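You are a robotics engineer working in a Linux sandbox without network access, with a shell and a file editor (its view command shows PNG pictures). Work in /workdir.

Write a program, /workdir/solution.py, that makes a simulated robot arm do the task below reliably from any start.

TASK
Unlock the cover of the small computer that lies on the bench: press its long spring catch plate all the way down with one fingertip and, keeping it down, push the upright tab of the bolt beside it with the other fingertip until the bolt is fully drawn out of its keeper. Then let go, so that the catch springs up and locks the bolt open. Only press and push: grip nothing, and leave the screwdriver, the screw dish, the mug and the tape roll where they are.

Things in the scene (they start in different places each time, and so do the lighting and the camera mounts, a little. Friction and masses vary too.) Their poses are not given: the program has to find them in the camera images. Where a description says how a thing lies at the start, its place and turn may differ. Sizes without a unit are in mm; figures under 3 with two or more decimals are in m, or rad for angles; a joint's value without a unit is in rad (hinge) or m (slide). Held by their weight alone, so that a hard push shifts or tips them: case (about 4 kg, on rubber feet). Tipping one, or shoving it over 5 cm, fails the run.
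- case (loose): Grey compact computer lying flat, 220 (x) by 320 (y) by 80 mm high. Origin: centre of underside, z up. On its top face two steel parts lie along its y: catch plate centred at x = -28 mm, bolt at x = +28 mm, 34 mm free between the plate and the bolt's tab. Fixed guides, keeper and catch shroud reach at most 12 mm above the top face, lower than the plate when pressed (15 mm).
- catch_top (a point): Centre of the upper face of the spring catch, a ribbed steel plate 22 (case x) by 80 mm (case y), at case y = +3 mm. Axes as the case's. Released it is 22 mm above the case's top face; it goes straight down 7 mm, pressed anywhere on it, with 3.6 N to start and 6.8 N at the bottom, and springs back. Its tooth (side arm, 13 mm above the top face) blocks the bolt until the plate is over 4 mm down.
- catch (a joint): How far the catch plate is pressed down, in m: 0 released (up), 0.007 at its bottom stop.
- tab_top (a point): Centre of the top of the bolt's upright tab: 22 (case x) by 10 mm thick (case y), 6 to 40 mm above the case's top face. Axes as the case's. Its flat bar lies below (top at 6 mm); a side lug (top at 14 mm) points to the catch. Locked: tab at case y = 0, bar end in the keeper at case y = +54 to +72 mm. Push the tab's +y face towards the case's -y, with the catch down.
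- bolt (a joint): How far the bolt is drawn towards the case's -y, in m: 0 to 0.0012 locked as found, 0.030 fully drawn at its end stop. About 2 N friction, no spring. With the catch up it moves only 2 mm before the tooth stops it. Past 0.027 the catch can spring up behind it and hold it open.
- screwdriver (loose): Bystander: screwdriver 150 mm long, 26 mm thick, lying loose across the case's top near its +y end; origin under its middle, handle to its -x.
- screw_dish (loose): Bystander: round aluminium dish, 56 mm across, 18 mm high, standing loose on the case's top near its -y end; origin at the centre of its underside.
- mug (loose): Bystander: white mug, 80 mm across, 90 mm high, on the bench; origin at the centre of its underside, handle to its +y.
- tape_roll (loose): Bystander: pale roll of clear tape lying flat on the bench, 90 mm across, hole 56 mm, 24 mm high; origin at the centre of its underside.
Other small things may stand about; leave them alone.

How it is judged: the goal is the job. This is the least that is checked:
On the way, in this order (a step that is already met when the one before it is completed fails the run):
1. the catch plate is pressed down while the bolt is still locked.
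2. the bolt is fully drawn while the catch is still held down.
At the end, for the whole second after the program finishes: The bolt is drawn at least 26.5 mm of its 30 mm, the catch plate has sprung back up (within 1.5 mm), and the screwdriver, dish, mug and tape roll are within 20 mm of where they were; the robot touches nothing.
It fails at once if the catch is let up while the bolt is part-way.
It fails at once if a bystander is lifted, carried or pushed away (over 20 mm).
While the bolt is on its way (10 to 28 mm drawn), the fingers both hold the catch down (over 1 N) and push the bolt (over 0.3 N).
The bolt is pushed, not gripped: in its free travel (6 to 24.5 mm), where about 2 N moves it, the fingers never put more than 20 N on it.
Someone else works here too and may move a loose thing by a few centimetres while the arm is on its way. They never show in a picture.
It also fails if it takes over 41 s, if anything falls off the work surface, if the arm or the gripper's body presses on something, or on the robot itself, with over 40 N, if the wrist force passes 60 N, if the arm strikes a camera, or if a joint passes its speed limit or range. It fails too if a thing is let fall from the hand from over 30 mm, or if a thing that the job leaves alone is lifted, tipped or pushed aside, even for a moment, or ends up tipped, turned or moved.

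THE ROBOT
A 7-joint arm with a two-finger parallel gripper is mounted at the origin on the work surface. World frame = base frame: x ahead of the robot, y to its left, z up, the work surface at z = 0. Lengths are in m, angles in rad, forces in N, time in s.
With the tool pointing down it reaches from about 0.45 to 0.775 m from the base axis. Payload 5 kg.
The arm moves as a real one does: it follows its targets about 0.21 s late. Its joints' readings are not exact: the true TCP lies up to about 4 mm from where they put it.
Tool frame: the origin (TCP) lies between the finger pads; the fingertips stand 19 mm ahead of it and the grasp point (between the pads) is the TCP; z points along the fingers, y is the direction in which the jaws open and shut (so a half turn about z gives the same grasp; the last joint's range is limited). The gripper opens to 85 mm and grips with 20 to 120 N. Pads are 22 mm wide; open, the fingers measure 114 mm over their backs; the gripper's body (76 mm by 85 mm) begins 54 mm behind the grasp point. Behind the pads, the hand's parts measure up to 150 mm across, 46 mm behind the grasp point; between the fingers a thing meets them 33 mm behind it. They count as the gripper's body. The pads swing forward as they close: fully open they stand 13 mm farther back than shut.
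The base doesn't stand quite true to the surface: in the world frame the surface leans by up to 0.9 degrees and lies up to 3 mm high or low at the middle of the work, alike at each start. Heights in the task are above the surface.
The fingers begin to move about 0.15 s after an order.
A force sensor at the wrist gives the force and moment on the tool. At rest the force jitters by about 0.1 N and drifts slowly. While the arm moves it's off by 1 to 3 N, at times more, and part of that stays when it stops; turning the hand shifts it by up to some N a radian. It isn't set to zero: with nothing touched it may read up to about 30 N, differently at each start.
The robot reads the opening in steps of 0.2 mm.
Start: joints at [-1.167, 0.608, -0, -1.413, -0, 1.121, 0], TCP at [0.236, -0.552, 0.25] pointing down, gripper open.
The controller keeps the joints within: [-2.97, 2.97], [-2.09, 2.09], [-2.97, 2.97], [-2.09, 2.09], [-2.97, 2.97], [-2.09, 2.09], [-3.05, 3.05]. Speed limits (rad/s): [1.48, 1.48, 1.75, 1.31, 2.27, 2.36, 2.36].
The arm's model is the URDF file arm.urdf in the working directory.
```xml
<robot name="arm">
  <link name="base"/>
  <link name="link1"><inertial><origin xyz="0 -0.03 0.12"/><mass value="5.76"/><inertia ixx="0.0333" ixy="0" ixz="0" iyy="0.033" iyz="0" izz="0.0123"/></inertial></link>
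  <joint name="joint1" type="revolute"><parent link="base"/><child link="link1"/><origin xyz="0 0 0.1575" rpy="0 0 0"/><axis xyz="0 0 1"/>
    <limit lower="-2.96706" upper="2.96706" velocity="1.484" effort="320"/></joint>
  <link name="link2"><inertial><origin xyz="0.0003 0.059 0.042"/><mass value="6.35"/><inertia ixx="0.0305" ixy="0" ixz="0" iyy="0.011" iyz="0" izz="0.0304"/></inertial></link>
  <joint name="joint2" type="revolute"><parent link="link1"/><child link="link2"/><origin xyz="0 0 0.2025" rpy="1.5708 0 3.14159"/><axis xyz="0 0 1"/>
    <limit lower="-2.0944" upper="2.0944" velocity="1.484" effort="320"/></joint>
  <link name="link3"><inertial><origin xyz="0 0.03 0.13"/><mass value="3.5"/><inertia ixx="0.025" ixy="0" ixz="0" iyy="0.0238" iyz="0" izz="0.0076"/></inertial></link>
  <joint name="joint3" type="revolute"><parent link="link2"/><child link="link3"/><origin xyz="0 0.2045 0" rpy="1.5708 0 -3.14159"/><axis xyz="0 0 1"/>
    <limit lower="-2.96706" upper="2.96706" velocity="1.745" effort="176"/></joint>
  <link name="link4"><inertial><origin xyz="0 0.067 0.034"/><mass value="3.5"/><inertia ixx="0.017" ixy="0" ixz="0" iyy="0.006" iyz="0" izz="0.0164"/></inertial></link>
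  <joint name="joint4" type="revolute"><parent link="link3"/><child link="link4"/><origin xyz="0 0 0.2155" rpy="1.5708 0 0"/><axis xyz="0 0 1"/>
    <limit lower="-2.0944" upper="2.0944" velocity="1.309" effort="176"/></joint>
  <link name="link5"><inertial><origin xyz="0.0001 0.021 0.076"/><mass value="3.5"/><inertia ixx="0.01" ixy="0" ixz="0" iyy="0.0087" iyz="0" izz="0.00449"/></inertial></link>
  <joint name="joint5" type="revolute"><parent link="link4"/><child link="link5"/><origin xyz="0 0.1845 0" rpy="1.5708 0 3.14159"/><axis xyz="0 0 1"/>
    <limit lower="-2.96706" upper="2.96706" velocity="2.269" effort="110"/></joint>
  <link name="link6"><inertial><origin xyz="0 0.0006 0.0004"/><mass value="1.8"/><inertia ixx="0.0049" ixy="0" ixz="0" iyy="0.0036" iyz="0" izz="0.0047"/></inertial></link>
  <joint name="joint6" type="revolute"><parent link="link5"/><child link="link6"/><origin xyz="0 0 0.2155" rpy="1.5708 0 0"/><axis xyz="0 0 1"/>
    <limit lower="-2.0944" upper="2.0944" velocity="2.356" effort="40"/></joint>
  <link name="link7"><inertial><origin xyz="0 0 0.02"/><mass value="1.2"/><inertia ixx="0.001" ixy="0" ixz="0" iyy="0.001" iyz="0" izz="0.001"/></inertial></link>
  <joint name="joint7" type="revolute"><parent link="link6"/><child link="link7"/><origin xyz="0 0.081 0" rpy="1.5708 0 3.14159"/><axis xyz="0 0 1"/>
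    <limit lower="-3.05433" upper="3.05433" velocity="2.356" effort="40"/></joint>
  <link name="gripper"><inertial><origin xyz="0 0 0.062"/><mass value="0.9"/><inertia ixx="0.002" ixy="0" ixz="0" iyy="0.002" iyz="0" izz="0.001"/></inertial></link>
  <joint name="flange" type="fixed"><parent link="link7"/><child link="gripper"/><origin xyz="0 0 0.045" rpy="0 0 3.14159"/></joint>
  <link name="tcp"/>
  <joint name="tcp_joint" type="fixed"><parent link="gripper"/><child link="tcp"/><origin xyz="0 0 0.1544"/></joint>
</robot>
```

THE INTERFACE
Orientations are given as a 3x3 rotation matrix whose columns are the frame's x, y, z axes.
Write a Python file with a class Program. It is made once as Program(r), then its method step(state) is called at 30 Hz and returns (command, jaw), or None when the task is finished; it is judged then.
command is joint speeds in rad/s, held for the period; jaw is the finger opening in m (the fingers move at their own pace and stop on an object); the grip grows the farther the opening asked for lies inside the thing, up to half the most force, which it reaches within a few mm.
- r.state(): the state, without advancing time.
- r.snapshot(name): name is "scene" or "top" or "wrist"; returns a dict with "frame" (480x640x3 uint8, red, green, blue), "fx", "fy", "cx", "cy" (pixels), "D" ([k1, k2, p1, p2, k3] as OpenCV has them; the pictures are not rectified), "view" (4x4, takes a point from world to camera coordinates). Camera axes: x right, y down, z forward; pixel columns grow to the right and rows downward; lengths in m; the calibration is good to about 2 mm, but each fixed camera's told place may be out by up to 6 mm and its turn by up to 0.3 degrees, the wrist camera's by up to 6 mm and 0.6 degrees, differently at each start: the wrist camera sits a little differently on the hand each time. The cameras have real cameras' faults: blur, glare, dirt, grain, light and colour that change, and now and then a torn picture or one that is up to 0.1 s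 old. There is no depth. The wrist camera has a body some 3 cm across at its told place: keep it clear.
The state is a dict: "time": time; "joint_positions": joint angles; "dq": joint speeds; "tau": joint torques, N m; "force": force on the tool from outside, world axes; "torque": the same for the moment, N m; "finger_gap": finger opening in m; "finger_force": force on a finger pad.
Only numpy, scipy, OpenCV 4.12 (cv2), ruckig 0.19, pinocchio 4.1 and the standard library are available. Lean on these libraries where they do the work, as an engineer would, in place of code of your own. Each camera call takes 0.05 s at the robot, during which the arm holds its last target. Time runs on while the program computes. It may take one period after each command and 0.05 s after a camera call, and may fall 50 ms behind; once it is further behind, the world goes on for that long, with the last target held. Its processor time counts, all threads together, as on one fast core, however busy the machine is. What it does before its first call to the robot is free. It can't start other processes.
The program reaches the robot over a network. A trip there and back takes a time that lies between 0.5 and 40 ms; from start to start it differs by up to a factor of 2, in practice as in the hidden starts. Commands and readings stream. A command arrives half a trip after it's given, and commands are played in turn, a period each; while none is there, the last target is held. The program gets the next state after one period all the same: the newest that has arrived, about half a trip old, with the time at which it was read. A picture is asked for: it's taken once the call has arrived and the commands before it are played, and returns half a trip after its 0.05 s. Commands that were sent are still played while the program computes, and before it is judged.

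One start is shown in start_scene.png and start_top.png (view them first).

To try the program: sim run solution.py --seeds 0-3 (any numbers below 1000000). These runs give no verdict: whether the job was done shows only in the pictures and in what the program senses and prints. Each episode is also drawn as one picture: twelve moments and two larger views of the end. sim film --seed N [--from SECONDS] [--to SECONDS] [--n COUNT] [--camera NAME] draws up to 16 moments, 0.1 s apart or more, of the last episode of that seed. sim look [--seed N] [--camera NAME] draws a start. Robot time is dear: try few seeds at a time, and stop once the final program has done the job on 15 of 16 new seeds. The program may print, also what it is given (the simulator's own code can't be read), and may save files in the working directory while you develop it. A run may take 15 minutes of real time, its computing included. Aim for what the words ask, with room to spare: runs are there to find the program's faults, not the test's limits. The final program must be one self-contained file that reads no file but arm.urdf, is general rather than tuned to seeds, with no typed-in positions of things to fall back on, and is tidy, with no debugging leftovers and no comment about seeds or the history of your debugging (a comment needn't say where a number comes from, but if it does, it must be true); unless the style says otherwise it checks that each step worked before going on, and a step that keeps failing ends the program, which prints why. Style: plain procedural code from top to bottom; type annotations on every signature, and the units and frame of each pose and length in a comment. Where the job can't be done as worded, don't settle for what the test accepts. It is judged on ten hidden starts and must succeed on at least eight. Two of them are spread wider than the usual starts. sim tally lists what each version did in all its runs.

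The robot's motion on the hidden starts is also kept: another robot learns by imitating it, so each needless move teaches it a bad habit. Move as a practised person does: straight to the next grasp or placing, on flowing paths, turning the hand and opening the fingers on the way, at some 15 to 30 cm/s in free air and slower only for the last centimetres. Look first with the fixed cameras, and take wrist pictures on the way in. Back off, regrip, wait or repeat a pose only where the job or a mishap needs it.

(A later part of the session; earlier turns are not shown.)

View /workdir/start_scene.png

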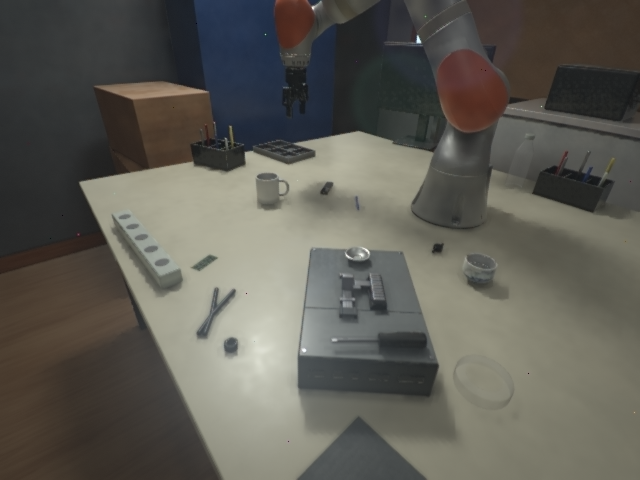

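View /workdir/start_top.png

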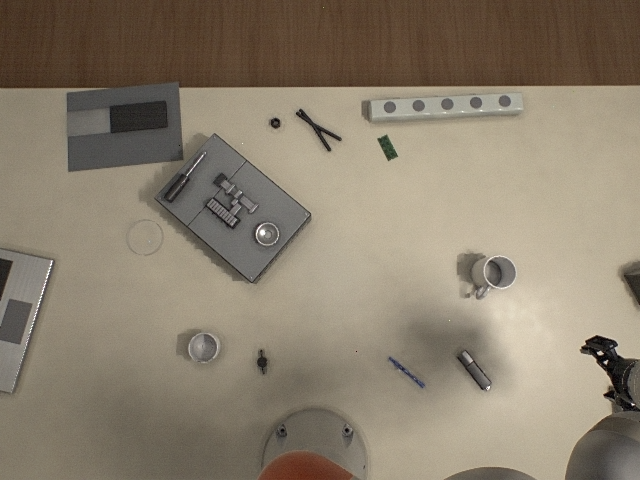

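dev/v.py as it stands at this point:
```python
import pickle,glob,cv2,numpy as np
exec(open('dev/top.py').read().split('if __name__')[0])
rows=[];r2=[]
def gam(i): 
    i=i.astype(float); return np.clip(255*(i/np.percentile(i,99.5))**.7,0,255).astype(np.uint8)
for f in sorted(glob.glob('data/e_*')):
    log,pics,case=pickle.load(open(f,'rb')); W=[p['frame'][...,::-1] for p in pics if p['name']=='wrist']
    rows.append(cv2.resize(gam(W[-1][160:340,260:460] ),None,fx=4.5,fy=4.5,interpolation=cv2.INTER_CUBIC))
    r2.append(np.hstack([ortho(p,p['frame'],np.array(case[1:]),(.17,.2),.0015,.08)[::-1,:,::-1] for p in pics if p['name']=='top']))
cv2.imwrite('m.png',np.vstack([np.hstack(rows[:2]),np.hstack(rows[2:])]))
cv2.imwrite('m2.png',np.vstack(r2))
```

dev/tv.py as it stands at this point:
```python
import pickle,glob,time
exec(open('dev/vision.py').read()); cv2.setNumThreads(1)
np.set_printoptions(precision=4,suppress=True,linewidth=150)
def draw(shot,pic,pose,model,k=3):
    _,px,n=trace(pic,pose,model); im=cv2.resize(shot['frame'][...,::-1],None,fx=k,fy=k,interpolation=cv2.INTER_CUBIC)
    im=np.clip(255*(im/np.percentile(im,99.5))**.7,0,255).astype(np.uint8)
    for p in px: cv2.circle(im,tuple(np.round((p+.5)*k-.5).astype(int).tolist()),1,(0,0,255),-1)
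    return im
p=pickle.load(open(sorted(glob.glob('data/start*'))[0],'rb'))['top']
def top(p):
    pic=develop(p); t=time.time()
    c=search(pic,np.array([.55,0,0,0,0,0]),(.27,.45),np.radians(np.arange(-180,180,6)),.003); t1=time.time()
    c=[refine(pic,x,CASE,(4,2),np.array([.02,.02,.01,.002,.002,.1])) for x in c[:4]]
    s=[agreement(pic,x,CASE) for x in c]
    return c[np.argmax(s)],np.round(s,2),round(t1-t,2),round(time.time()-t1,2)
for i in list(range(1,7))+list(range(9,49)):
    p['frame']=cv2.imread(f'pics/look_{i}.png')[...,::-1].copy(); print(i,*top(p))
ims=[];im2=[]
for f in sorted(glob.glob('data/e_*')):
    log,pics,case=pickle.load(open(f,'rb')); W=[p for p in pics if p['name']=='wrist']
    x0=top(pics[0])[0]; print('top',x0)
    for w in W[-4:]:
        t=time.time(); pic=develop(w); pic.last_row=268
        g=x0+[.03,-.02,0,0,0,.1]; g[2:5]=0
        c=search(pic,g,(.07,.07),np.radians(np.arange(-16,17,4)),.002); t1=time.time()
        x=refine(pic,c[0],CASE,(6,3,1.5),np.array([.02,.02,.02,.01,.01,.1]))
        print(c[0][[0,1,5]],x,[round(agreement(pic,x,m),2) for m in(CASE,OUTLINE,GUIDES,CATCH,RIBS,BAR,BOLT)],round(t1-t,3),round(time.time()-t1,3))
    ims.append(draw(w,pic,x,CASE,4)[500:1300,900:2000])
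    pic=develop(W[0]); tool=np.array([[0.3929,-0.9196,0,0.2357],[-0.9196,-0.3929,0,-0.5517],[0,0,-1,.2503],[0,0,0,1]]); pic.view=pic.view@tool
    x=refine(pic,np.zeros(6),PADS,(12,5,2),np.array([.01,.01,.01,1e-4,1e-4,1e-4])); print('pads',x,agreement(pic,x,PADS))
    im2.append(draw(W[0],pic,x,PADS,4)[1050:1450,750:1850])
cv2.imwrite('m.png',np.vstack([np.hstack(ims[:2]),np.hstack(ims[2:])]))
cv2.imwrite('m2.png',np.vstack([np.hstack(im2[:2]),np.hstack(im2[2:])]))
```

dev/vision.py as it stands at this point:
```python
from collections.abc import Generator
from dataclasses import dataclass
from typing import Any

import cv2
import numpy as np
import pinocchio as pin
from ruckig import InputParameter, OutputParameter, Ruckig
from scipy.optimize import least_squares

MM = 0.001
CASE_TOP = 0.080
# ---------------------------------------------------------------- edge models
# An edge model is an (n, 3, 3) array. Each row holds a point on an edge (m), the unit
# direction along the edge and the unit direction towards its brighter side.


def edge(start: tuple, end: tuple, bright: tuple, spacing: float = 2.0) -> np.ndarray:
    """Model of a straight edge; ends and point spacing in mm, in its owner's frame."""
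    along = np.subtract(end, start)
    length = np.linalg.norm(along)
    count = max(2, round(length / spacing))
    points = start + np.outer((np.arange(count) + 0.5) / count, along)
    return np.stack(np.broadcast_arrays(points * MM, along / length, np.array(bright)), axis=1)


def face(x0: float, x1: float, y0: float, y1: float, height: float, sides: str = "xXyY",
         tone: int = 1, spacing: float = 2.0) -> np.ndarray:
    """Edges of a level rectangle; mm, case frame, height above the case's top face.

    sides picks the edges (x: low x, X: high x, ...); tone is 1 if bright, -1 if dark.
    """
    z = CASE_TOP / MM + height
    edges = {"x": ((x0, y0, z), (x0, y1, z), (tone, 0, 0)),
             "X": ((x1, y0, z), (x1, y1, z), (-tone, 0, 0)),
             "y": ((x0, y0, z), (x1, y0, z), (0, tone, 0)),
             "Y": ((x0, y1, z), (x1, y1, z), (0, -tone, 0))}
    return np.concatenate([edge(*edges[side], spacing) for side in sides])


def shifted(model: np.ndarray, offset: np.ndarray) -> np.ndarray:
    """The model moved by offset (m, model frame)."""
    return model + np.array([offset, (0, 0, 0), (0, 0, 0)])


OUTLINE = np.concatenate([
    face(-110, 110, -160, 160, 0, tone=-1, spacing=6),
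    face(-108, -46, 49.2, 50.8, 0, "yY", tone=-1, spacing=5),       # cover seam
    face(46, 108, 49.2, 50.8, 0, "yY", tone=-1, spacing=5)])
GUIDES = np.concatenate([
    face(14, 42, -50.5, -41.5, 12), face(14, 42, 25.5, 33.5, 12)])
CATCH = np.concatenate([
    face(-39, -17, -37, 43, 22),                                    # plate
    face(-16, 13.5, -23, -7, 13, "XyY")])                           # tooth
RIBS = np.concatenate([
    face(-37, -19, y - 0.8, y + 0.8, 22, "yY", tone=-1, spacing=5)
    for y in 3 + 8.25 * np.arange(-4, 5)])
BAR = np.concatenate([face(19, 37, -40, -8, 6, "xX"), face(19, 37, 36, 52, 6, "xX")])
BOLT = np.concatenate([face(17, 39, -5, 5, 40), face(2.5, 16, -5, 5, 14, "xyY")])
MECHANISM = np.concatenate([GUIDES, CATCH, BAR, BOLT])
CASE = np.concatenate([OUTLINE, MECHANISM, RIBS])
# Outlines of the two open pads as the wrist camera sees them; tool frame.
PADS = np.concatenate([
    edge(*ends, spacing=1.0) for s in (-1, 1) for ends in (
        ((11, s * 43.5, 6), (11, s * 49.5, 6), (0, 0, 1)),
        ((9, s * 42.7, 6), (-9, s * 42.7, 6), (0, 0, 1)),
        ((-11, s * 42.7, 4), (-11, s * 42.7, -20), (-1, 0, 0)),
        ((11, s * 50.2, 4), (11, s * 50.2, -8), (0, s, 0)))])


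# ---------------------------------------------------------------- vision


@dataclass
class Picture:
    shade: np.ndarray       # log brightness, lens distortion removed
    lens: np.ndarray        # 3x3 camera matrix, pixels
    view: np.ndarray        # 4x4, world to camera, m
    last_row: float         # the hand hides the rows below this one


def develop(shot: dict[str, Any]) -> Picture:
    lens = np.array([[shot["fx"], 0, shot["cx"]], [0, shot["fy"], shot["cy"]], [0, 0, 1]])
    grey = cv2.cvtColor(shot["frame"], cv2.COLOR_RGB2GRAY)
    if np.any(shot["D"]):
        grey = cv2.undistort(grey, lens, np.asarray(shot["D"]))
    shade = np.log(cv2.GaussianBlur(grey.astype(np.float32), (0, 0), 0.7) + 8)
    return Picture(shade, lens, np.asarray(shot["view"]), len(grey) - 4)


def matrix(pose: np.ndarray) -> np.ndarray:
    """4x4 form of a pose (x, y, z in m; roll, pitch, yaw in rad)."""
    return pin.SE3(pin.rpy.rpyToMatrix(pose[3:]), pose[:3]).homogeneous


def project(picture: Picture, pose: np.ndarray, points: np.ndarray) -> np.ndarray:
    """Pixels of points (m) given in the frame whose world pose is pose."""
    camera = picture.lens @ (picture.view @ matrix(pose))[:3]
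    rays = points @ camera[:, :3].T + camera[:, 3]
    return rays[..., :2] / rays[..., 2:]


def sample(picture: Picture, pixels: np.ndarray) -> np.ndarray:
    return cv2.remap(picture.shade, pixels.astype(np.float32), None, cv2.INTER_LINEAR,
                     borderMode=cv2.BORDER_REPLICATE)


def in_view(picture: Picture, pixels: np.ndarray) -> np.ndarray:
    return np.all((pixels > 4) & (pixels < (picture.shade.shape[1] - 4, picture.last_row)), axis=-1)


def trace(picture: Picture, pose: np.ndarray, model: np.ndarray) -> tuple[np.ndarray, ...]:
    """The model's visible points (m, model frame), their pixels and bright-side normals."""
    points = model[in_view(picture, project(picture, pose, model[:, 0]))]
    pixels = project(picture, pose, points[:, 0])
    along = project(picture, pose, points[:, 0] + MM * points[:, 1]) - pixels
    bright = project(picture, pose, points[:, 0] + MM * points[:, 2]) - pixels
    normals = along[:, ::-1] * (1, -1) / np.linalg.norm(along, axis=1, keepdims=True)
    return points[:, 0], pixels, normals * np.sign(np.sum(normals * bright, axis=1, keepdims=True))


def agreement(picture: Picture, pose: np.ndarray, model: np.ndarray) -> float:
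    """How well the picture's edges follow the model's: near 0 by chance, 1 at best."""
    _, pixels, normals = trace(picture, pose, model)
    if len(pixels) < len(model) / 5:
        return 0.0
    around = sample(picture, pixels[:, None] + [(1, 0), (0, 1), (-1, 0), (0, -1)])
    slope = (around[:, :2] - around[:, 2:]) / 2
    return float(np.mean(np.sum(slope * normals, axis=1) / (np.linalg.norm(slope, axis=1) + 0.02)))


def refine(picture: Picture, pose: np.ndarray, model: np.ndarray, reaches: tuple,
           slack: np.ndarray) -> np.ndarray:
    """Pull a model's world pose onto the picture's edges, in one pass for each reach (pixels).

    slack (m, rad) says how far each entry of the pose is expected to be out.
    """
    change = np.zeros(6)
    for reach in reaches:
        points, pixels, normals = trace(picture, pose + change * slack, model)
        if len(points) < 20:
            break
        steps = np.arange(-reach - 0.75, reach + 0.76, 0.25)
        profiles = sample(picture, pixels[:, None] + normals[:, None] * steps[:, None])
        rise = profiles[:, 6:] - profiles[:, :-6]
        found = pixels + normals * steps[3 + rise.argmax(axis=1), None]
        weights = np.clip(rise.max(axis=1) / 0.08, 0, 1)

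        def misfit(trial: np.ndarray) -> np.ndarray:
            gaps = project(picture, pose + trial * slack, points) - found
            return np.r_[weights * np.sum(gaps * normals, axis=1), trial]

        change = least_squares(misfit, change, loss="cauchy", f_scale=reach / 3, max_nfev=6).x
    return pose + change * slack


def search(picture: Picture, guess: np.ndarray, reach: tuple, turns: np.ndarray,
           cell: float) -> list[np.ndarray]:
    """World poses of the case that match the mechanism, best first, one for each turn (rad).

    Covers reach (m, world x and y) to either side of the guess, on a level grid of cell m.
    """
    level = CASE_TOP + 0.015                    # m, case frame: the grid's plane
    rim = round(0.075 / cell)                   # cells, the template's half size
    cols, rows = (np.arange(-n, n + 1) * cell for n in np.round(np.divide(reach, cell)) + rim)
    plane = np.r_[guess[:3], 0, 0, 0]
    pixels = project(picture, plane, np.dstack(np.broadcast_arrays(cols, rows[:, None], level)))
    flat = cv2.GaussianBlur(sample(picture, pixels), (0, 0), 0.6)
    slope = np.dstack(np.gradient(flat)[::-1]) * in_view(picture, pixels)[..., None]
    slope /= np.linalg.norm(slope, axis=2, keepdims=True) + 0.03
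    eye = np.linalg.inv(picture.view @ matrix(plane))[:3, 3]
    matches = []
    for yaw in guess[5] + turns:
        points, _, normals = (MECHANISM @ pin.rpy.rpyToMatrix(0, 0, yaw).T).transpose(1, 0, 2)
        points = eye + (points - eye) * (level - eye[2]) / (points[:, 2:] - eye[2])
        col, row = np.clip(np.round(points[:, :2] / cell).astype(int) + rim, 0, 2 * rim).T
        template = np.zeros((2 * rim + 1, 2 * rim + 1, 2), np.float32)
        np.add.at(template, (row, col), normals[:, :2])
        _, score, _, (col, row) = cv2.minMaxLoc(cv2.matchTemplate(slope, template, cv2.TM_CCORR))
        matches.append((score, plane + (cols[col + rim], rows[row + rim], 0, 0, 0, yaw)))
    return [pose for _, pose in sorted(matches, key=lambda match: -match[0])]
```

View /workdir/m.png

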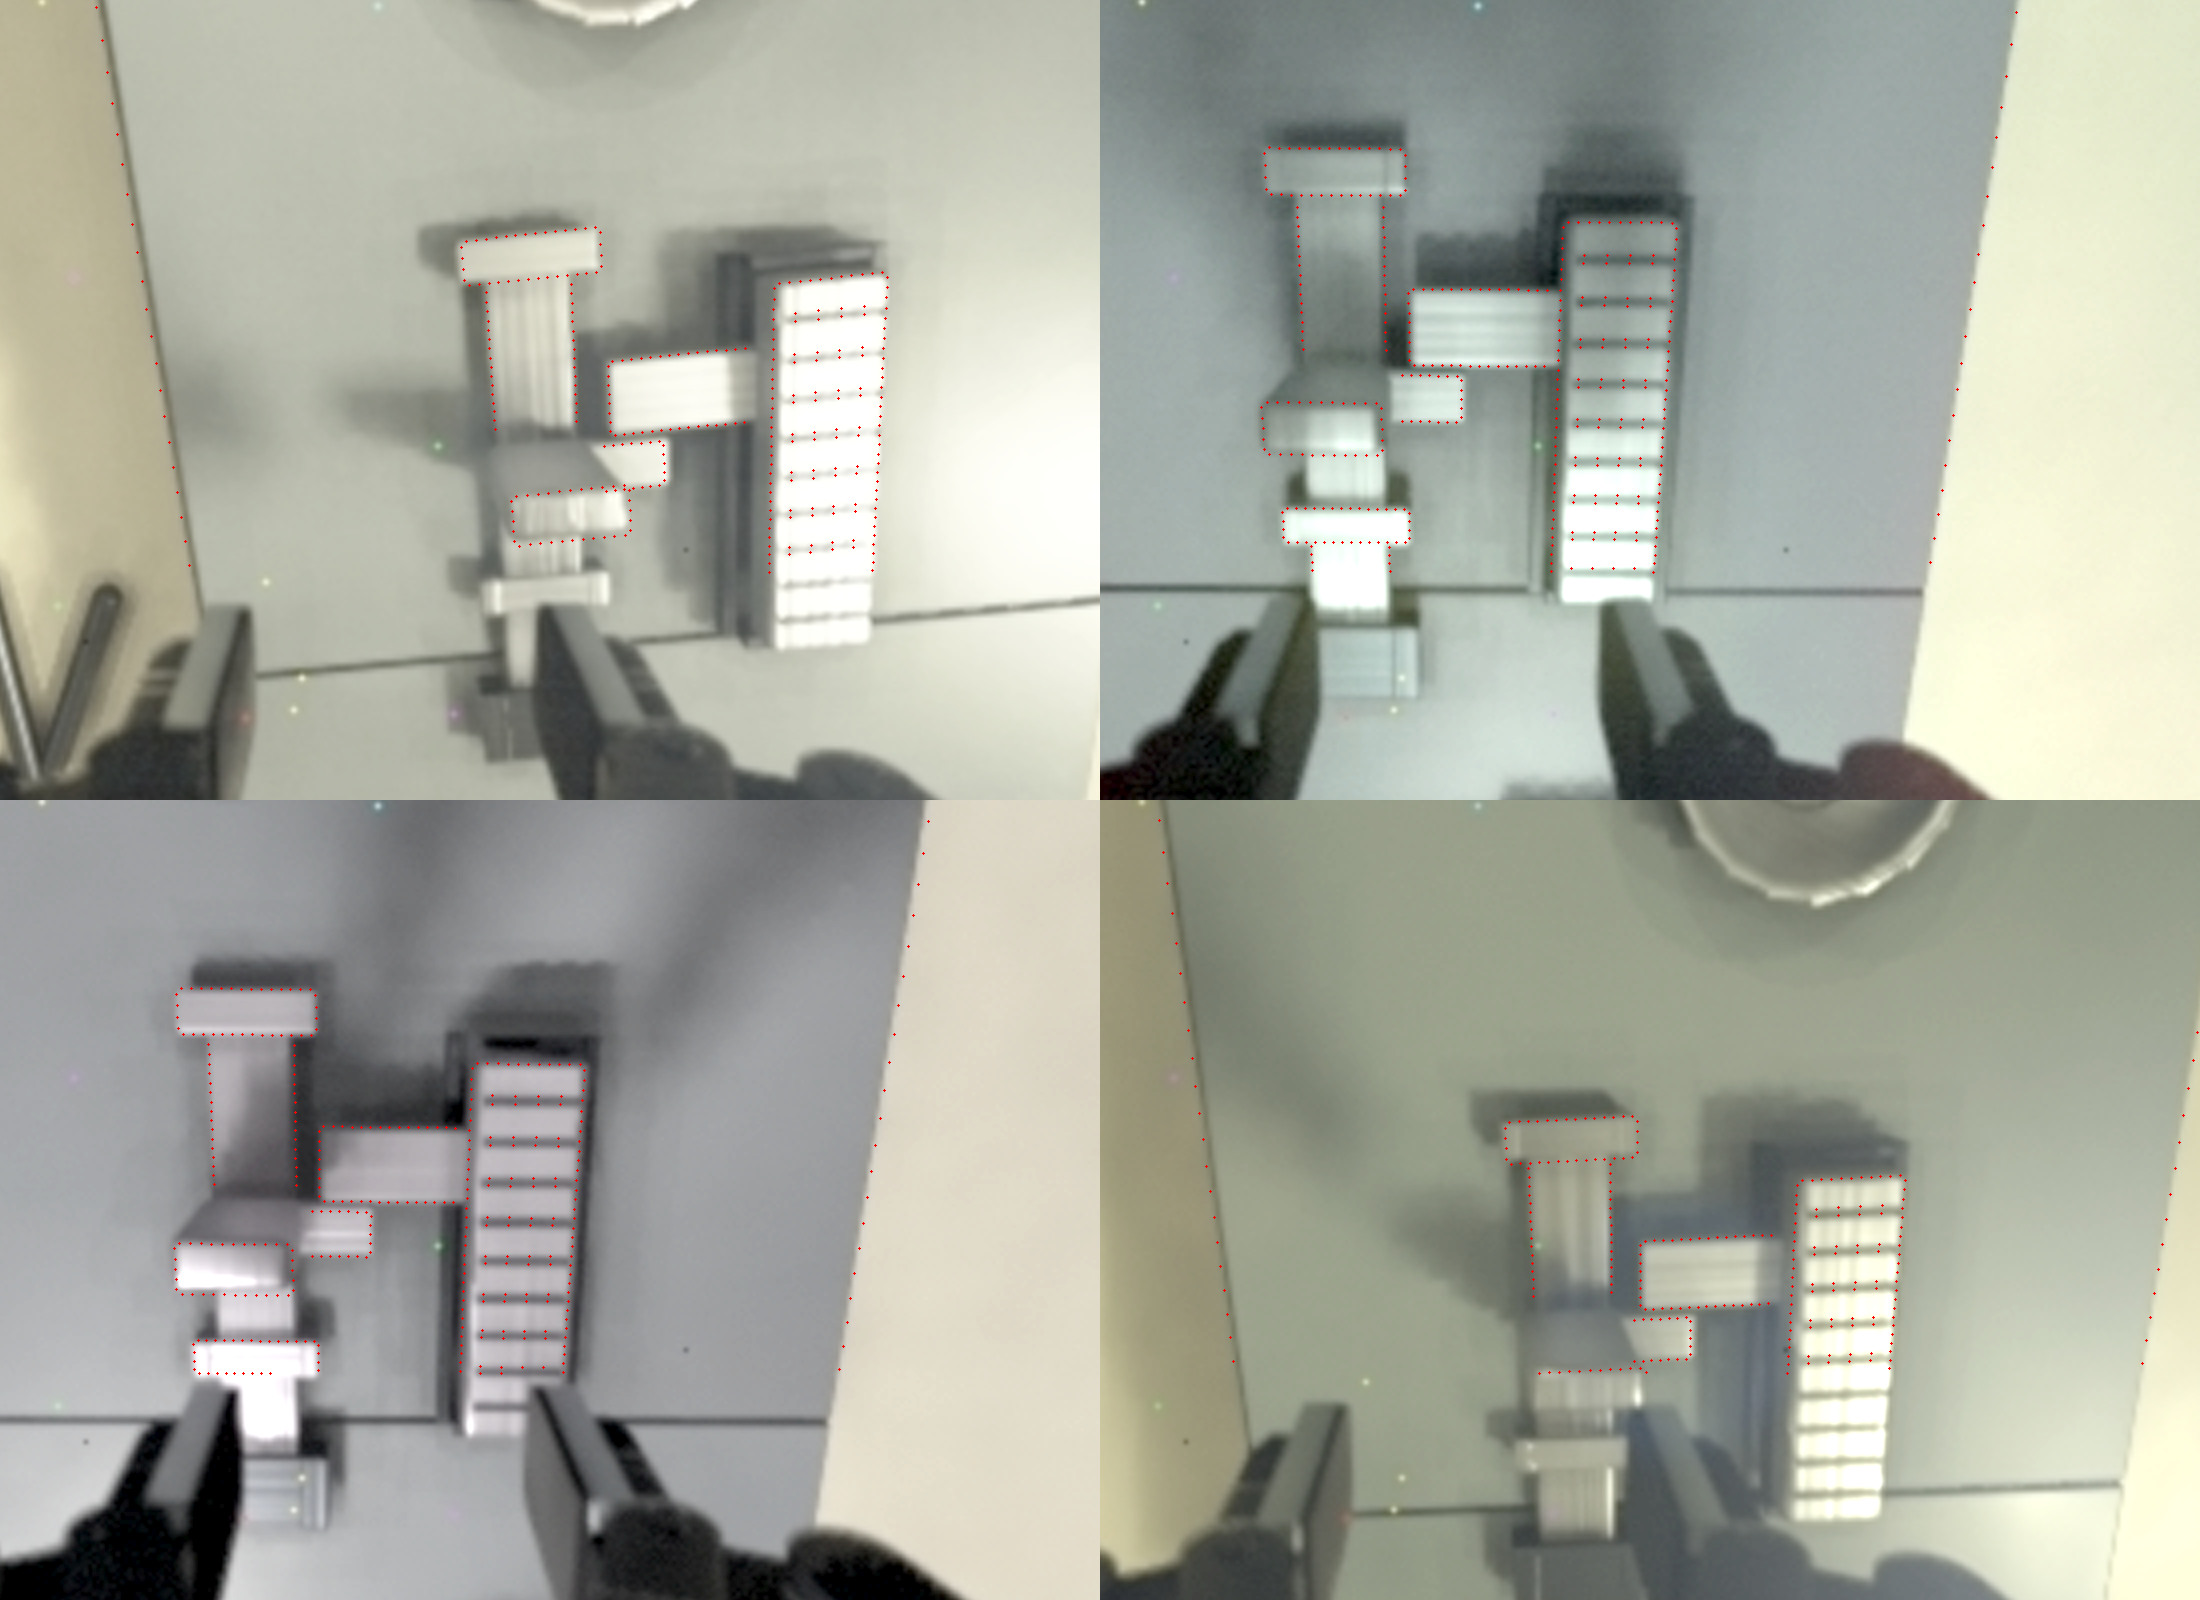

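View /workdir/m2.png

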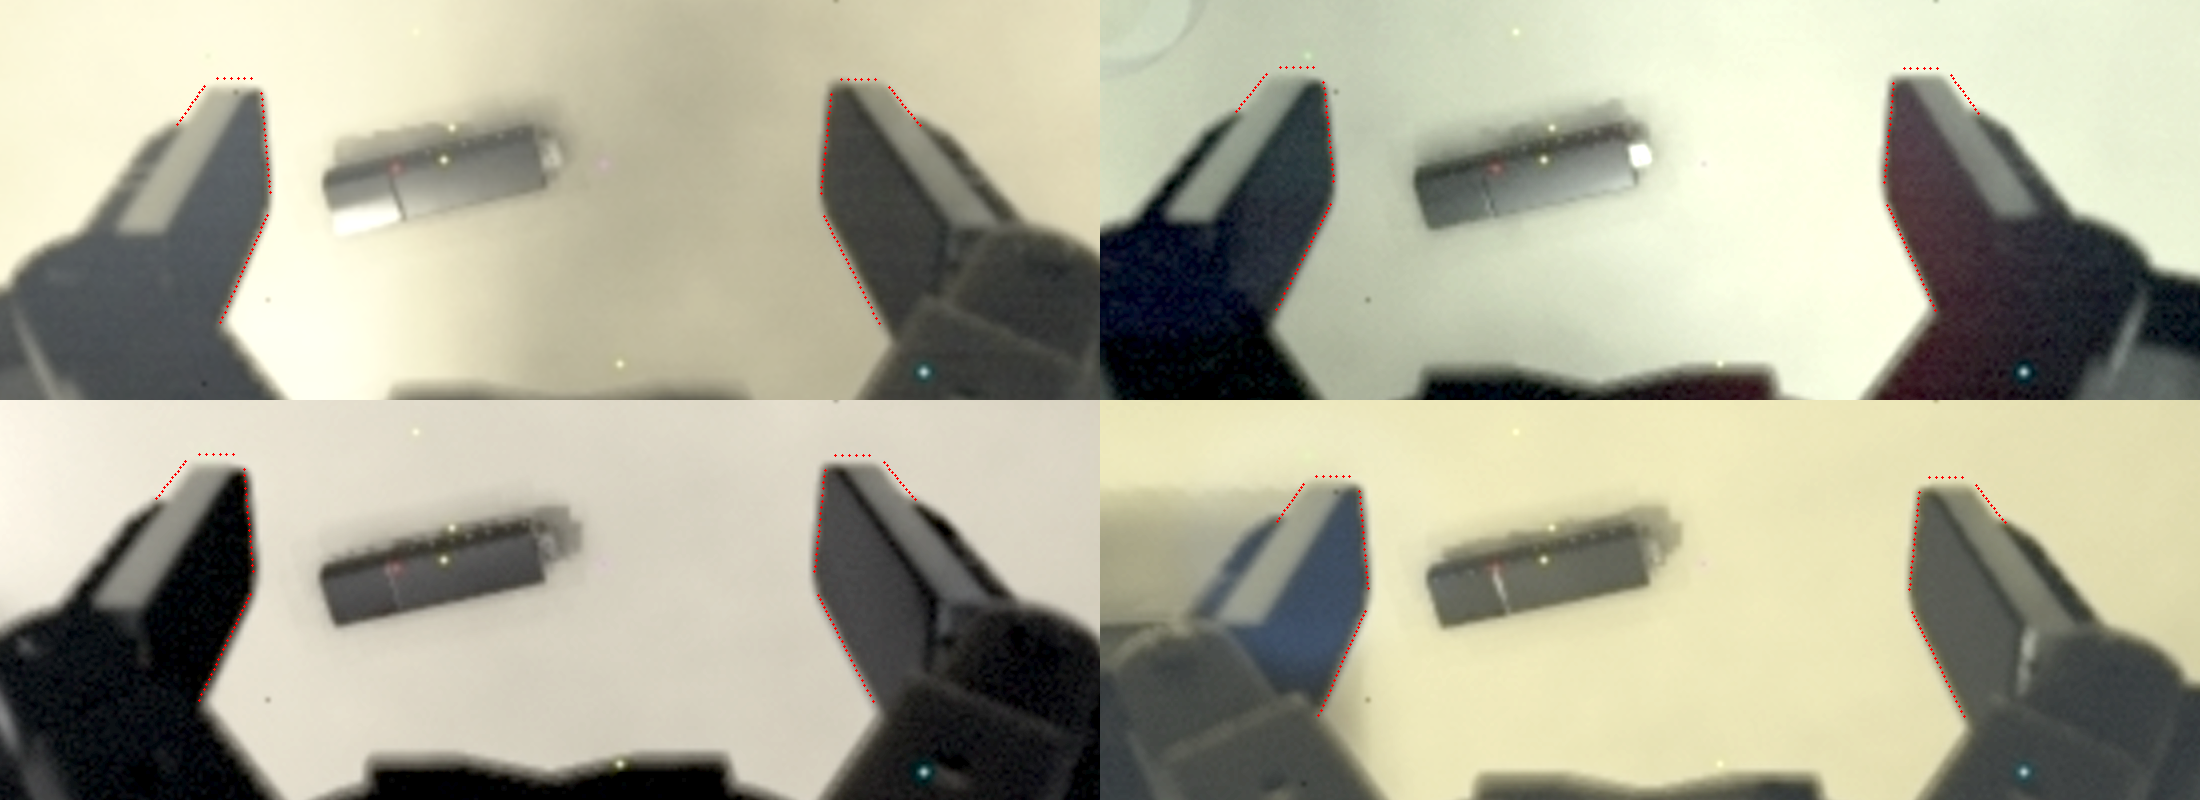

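```bash
cd /workdir; for s in $(seq 6 45); do sim look --seed $s --camera wrist; done | sed -n '1p;$p'
python3 - <<'E'
s=open('dev/vision.py').read()
s=s.replace("""        rise = profiles[:, 6:] - profiles[:, :-6]
""","""        rise = np.exp(profiles[:, 6:]) - np.exp(profiles[:, :-6])
""").replace("np.clip(rise.max(axis=1) / 0.08, 0, 1)","np.clip(rise.max(axis=1) / np.exp(profiles.mean(axis=1)) / 0.08, 0, 1)")
open('dev/vision.py','w').write(s)
E
cat > dev/tp.py <<'E'
exec(open('dev/tv.py').read().split('p=pickle')[0])
w=pickle.load(open(sorted(glob.glob('data/start*'))[0],'rb'))['wrist']
fs=sorted(glob.glob('pics/look_*'),key=lambda f:int(f[10:-4]))[-40:]
X=[];im=[]
for f in fs:
    w['frame']=cv2.imread(f)[...,::-1].copy()
    pic=develop(w); tool=np.array([[0.3929,-0.9196,0,0.2357],[-0.9196,-0.3929,0,-0.5517],[0,0,-1,.2503],[0,0,0,1]]); pic.view=pic.view@tool
    x=refine(pic,np.zeros(6),PADS,(12,5,2),np.array([.01,.01,.01,0,0,0])); print(x[:3]*1e3,round(agreement(pic,x,PADS),2)); X.append(x[:3]*1e3)
    im.append(draw(w,pic,x,PADS,2)[530:690,420:880])
print(np.mean(X,0),np.std(X,0))
cv2.imwrite('m.png',np.vstack([np.hstack(im[k:k+4]) for k in range(0,40,4)]))
E
python3 dev/tp.py
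```

View /workdir/m.png

```text
picture: /workdir/pics/look_49.png
picture: /workdir/pics/look_88.png
[-0.6426  1.7347 -5.0083] 0.89
[-0.7922 -1.7813 -2.306 ] 0.91
[-1.8745 -2.332  -2.4228] 0.9
[-0.6142  2.284  -2.0357] 0.86
[-4.0964 -3.8545  1.1709] 0.89
[-5.3772  1.4277  0.7961] 0.91
[ 1.5083 -0.6362 -4.5364] 0.9
[-0.585   2.7569 -3.6876] 0.91
[-3.1802  1.24   -1.9266] 0.88
[ 0.3958 -5.63   -4.5559] 0.88
[-3.4902 -1.1638 -3.987 ] 0.88
[ 3.0678 -1.3002 -4.7481] 0.9
[-3.929   0.634  -4.6799] 0.85
[-2.1873 -3.4481 -0.8838] 0.9
[-0.1621  0.1352 -3.6646] 0.92
[ 1.3835 -0.0384 -2.465 ] 0.92
[-2.7947  0.6715  0.8986] 0.9
[-1.7029  0.3331 -5.7923] 0.89
[ 3.7417 -4.7963  0.9297] 0.89
[-3.2766 -3.7902 -1.9131] 0.89
[-5.1596 -1.4566 -2.2415] 0.87
[-0.4666  3.3272  1.1461] 0.9
[ 1.8411 -2.8302  1.7234] 0.88
[-3.7607  0.5794 -4.2091] 0.89
[-4.0341  0.0082  1.2099] 0.9
[ 2.4843  4.0162 -1.3981] 0.88
[ 0.0304 -1.0549 -3.6527] 0.9
[ 4.71   -0.152   0.2084] 0.91
[-4.2223 -2.62   -1.849 ] 0.9
[-4.458   1.0935  3.0341] 0.88
[-0.1189  2.0681  1.6117] 0.9
[-2.2907 -1.774   3.0124] 0.89
[-3.3853  0.8299 -2.8365] 0.9
[ 1.6185  2.4454 -0.8181] 0.9
[-1.774  -4.1886  3.1589] 0.87
[ 2.9563 -0.312  -5.3992] 0.91
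[-1.3347 -2.5887 -1.2449] 0.9
[ 3.7442 -0.3541 -2.1435] 0.91
[-0.9984 -4.0748 -4.9082] 0.9
[-3.7304 -0.5957  1.1526] 0.84
[-1.0739 -0.6297 -1.6315] [2.6703 2.3172 2.5575]
```

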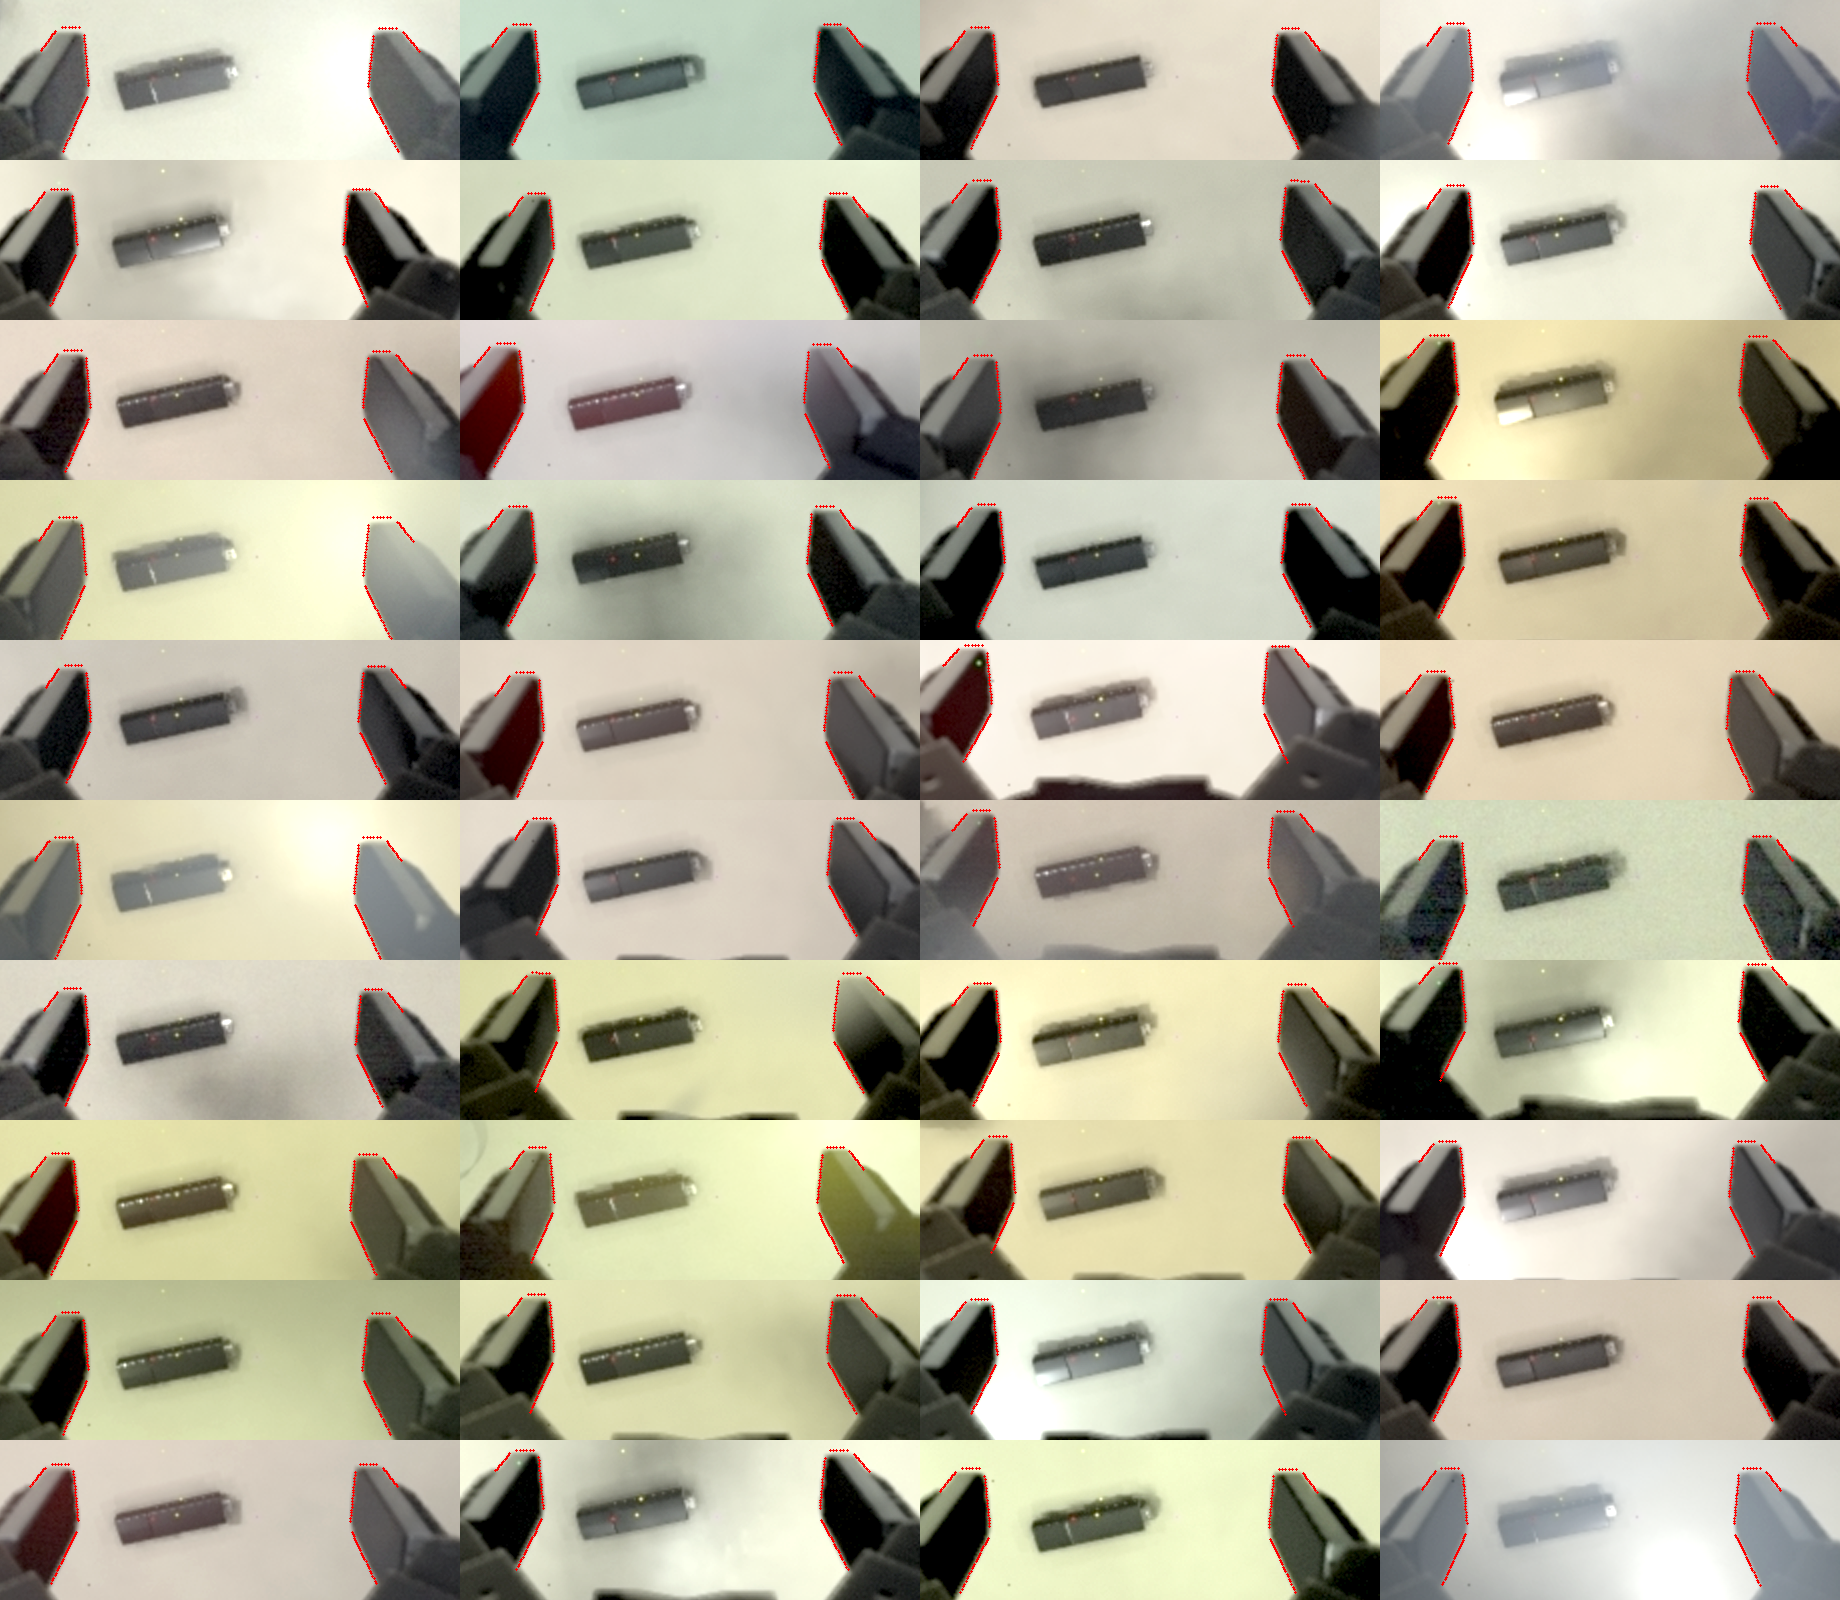

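```bash
cd /workdir; cat > dev/plot.py <<'E'
import numpy as np,cv2
def plot(t,series,w=900,h=220,title=''):
    im=np.full((h,w,3),255,np.uint8); a=np.array([s for s in series]); lo,hi=np.nanmin(a),np.nanmax(a); hi+=1e-9
    X=lambda v:(45+(v-t[0])/(t[-1]-t[0])*(w-50)); Y=lambda v:h-15-(v-lo)/(hi-lo)*(h-30)
    st=10**np.floor(np.log10((hi-lo)/2.5)); st*= 5 if (hi-lo)/st>20 else 2 if (hi-lo)/st>10 else 1
    for v in np.arange(np.ceil(lo/st)*st,hi,st): cv2.line(im,(45,int(Y(v))),(w,int(Y(v))),(220,)*3); cv2.putText(im,'%.3g'%v,(0,int(Y(v))+4),0,.4,(0,0,0))
    for v in np.arange(np.ceil(t[0]),t[-1]): cv2.line(im,(int(X(v)),0),(int(X(v)),h-15),(220,)*3); cv2.putText(im,'%d'%v,(int(X(v)),h-2),0,.4,(0,0,0))
    for s,c in zip(a,[(0,0,220),(0,150,0),(220,0,0),(0,0,0),(200,0,200),(0,160,200)]): cv2.polylines(im,[np.c_[X(t),Y(s)].astype(np.int32)],False,c,1,cv2.LINE_AA)
    cv2.putText(im,title,(60,12),0,.45,(0,0,0)); return im
E
cat > dev/v.py <<'E'
exec(open('dev/p1.py').read().split('class Program')[0]); exec(open('dev/plot.py').read())
R=[]
for f in sorted(glob.glob('data/e_*')):
    log,pics,case=pickle.load(open(f,'rb')); t=np.array([s['time'] for s,q in log]); Fo=np.array([s['force'] for s,q in log])
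    z=np.array([fk(s['joint_positions'])[2,3] for s,q in log]); zt=np.array([fk(q)[2,3] for s,q in log])
    R.append(np.hstack([plot(t,(Fo-Fo[0]).T),plot(t,[z*1e3,zt*1e3])]))
cv2.imwrite('m.png',np.vstack(R))
E
python3 dev/v.py
```

View /workdir/m.png

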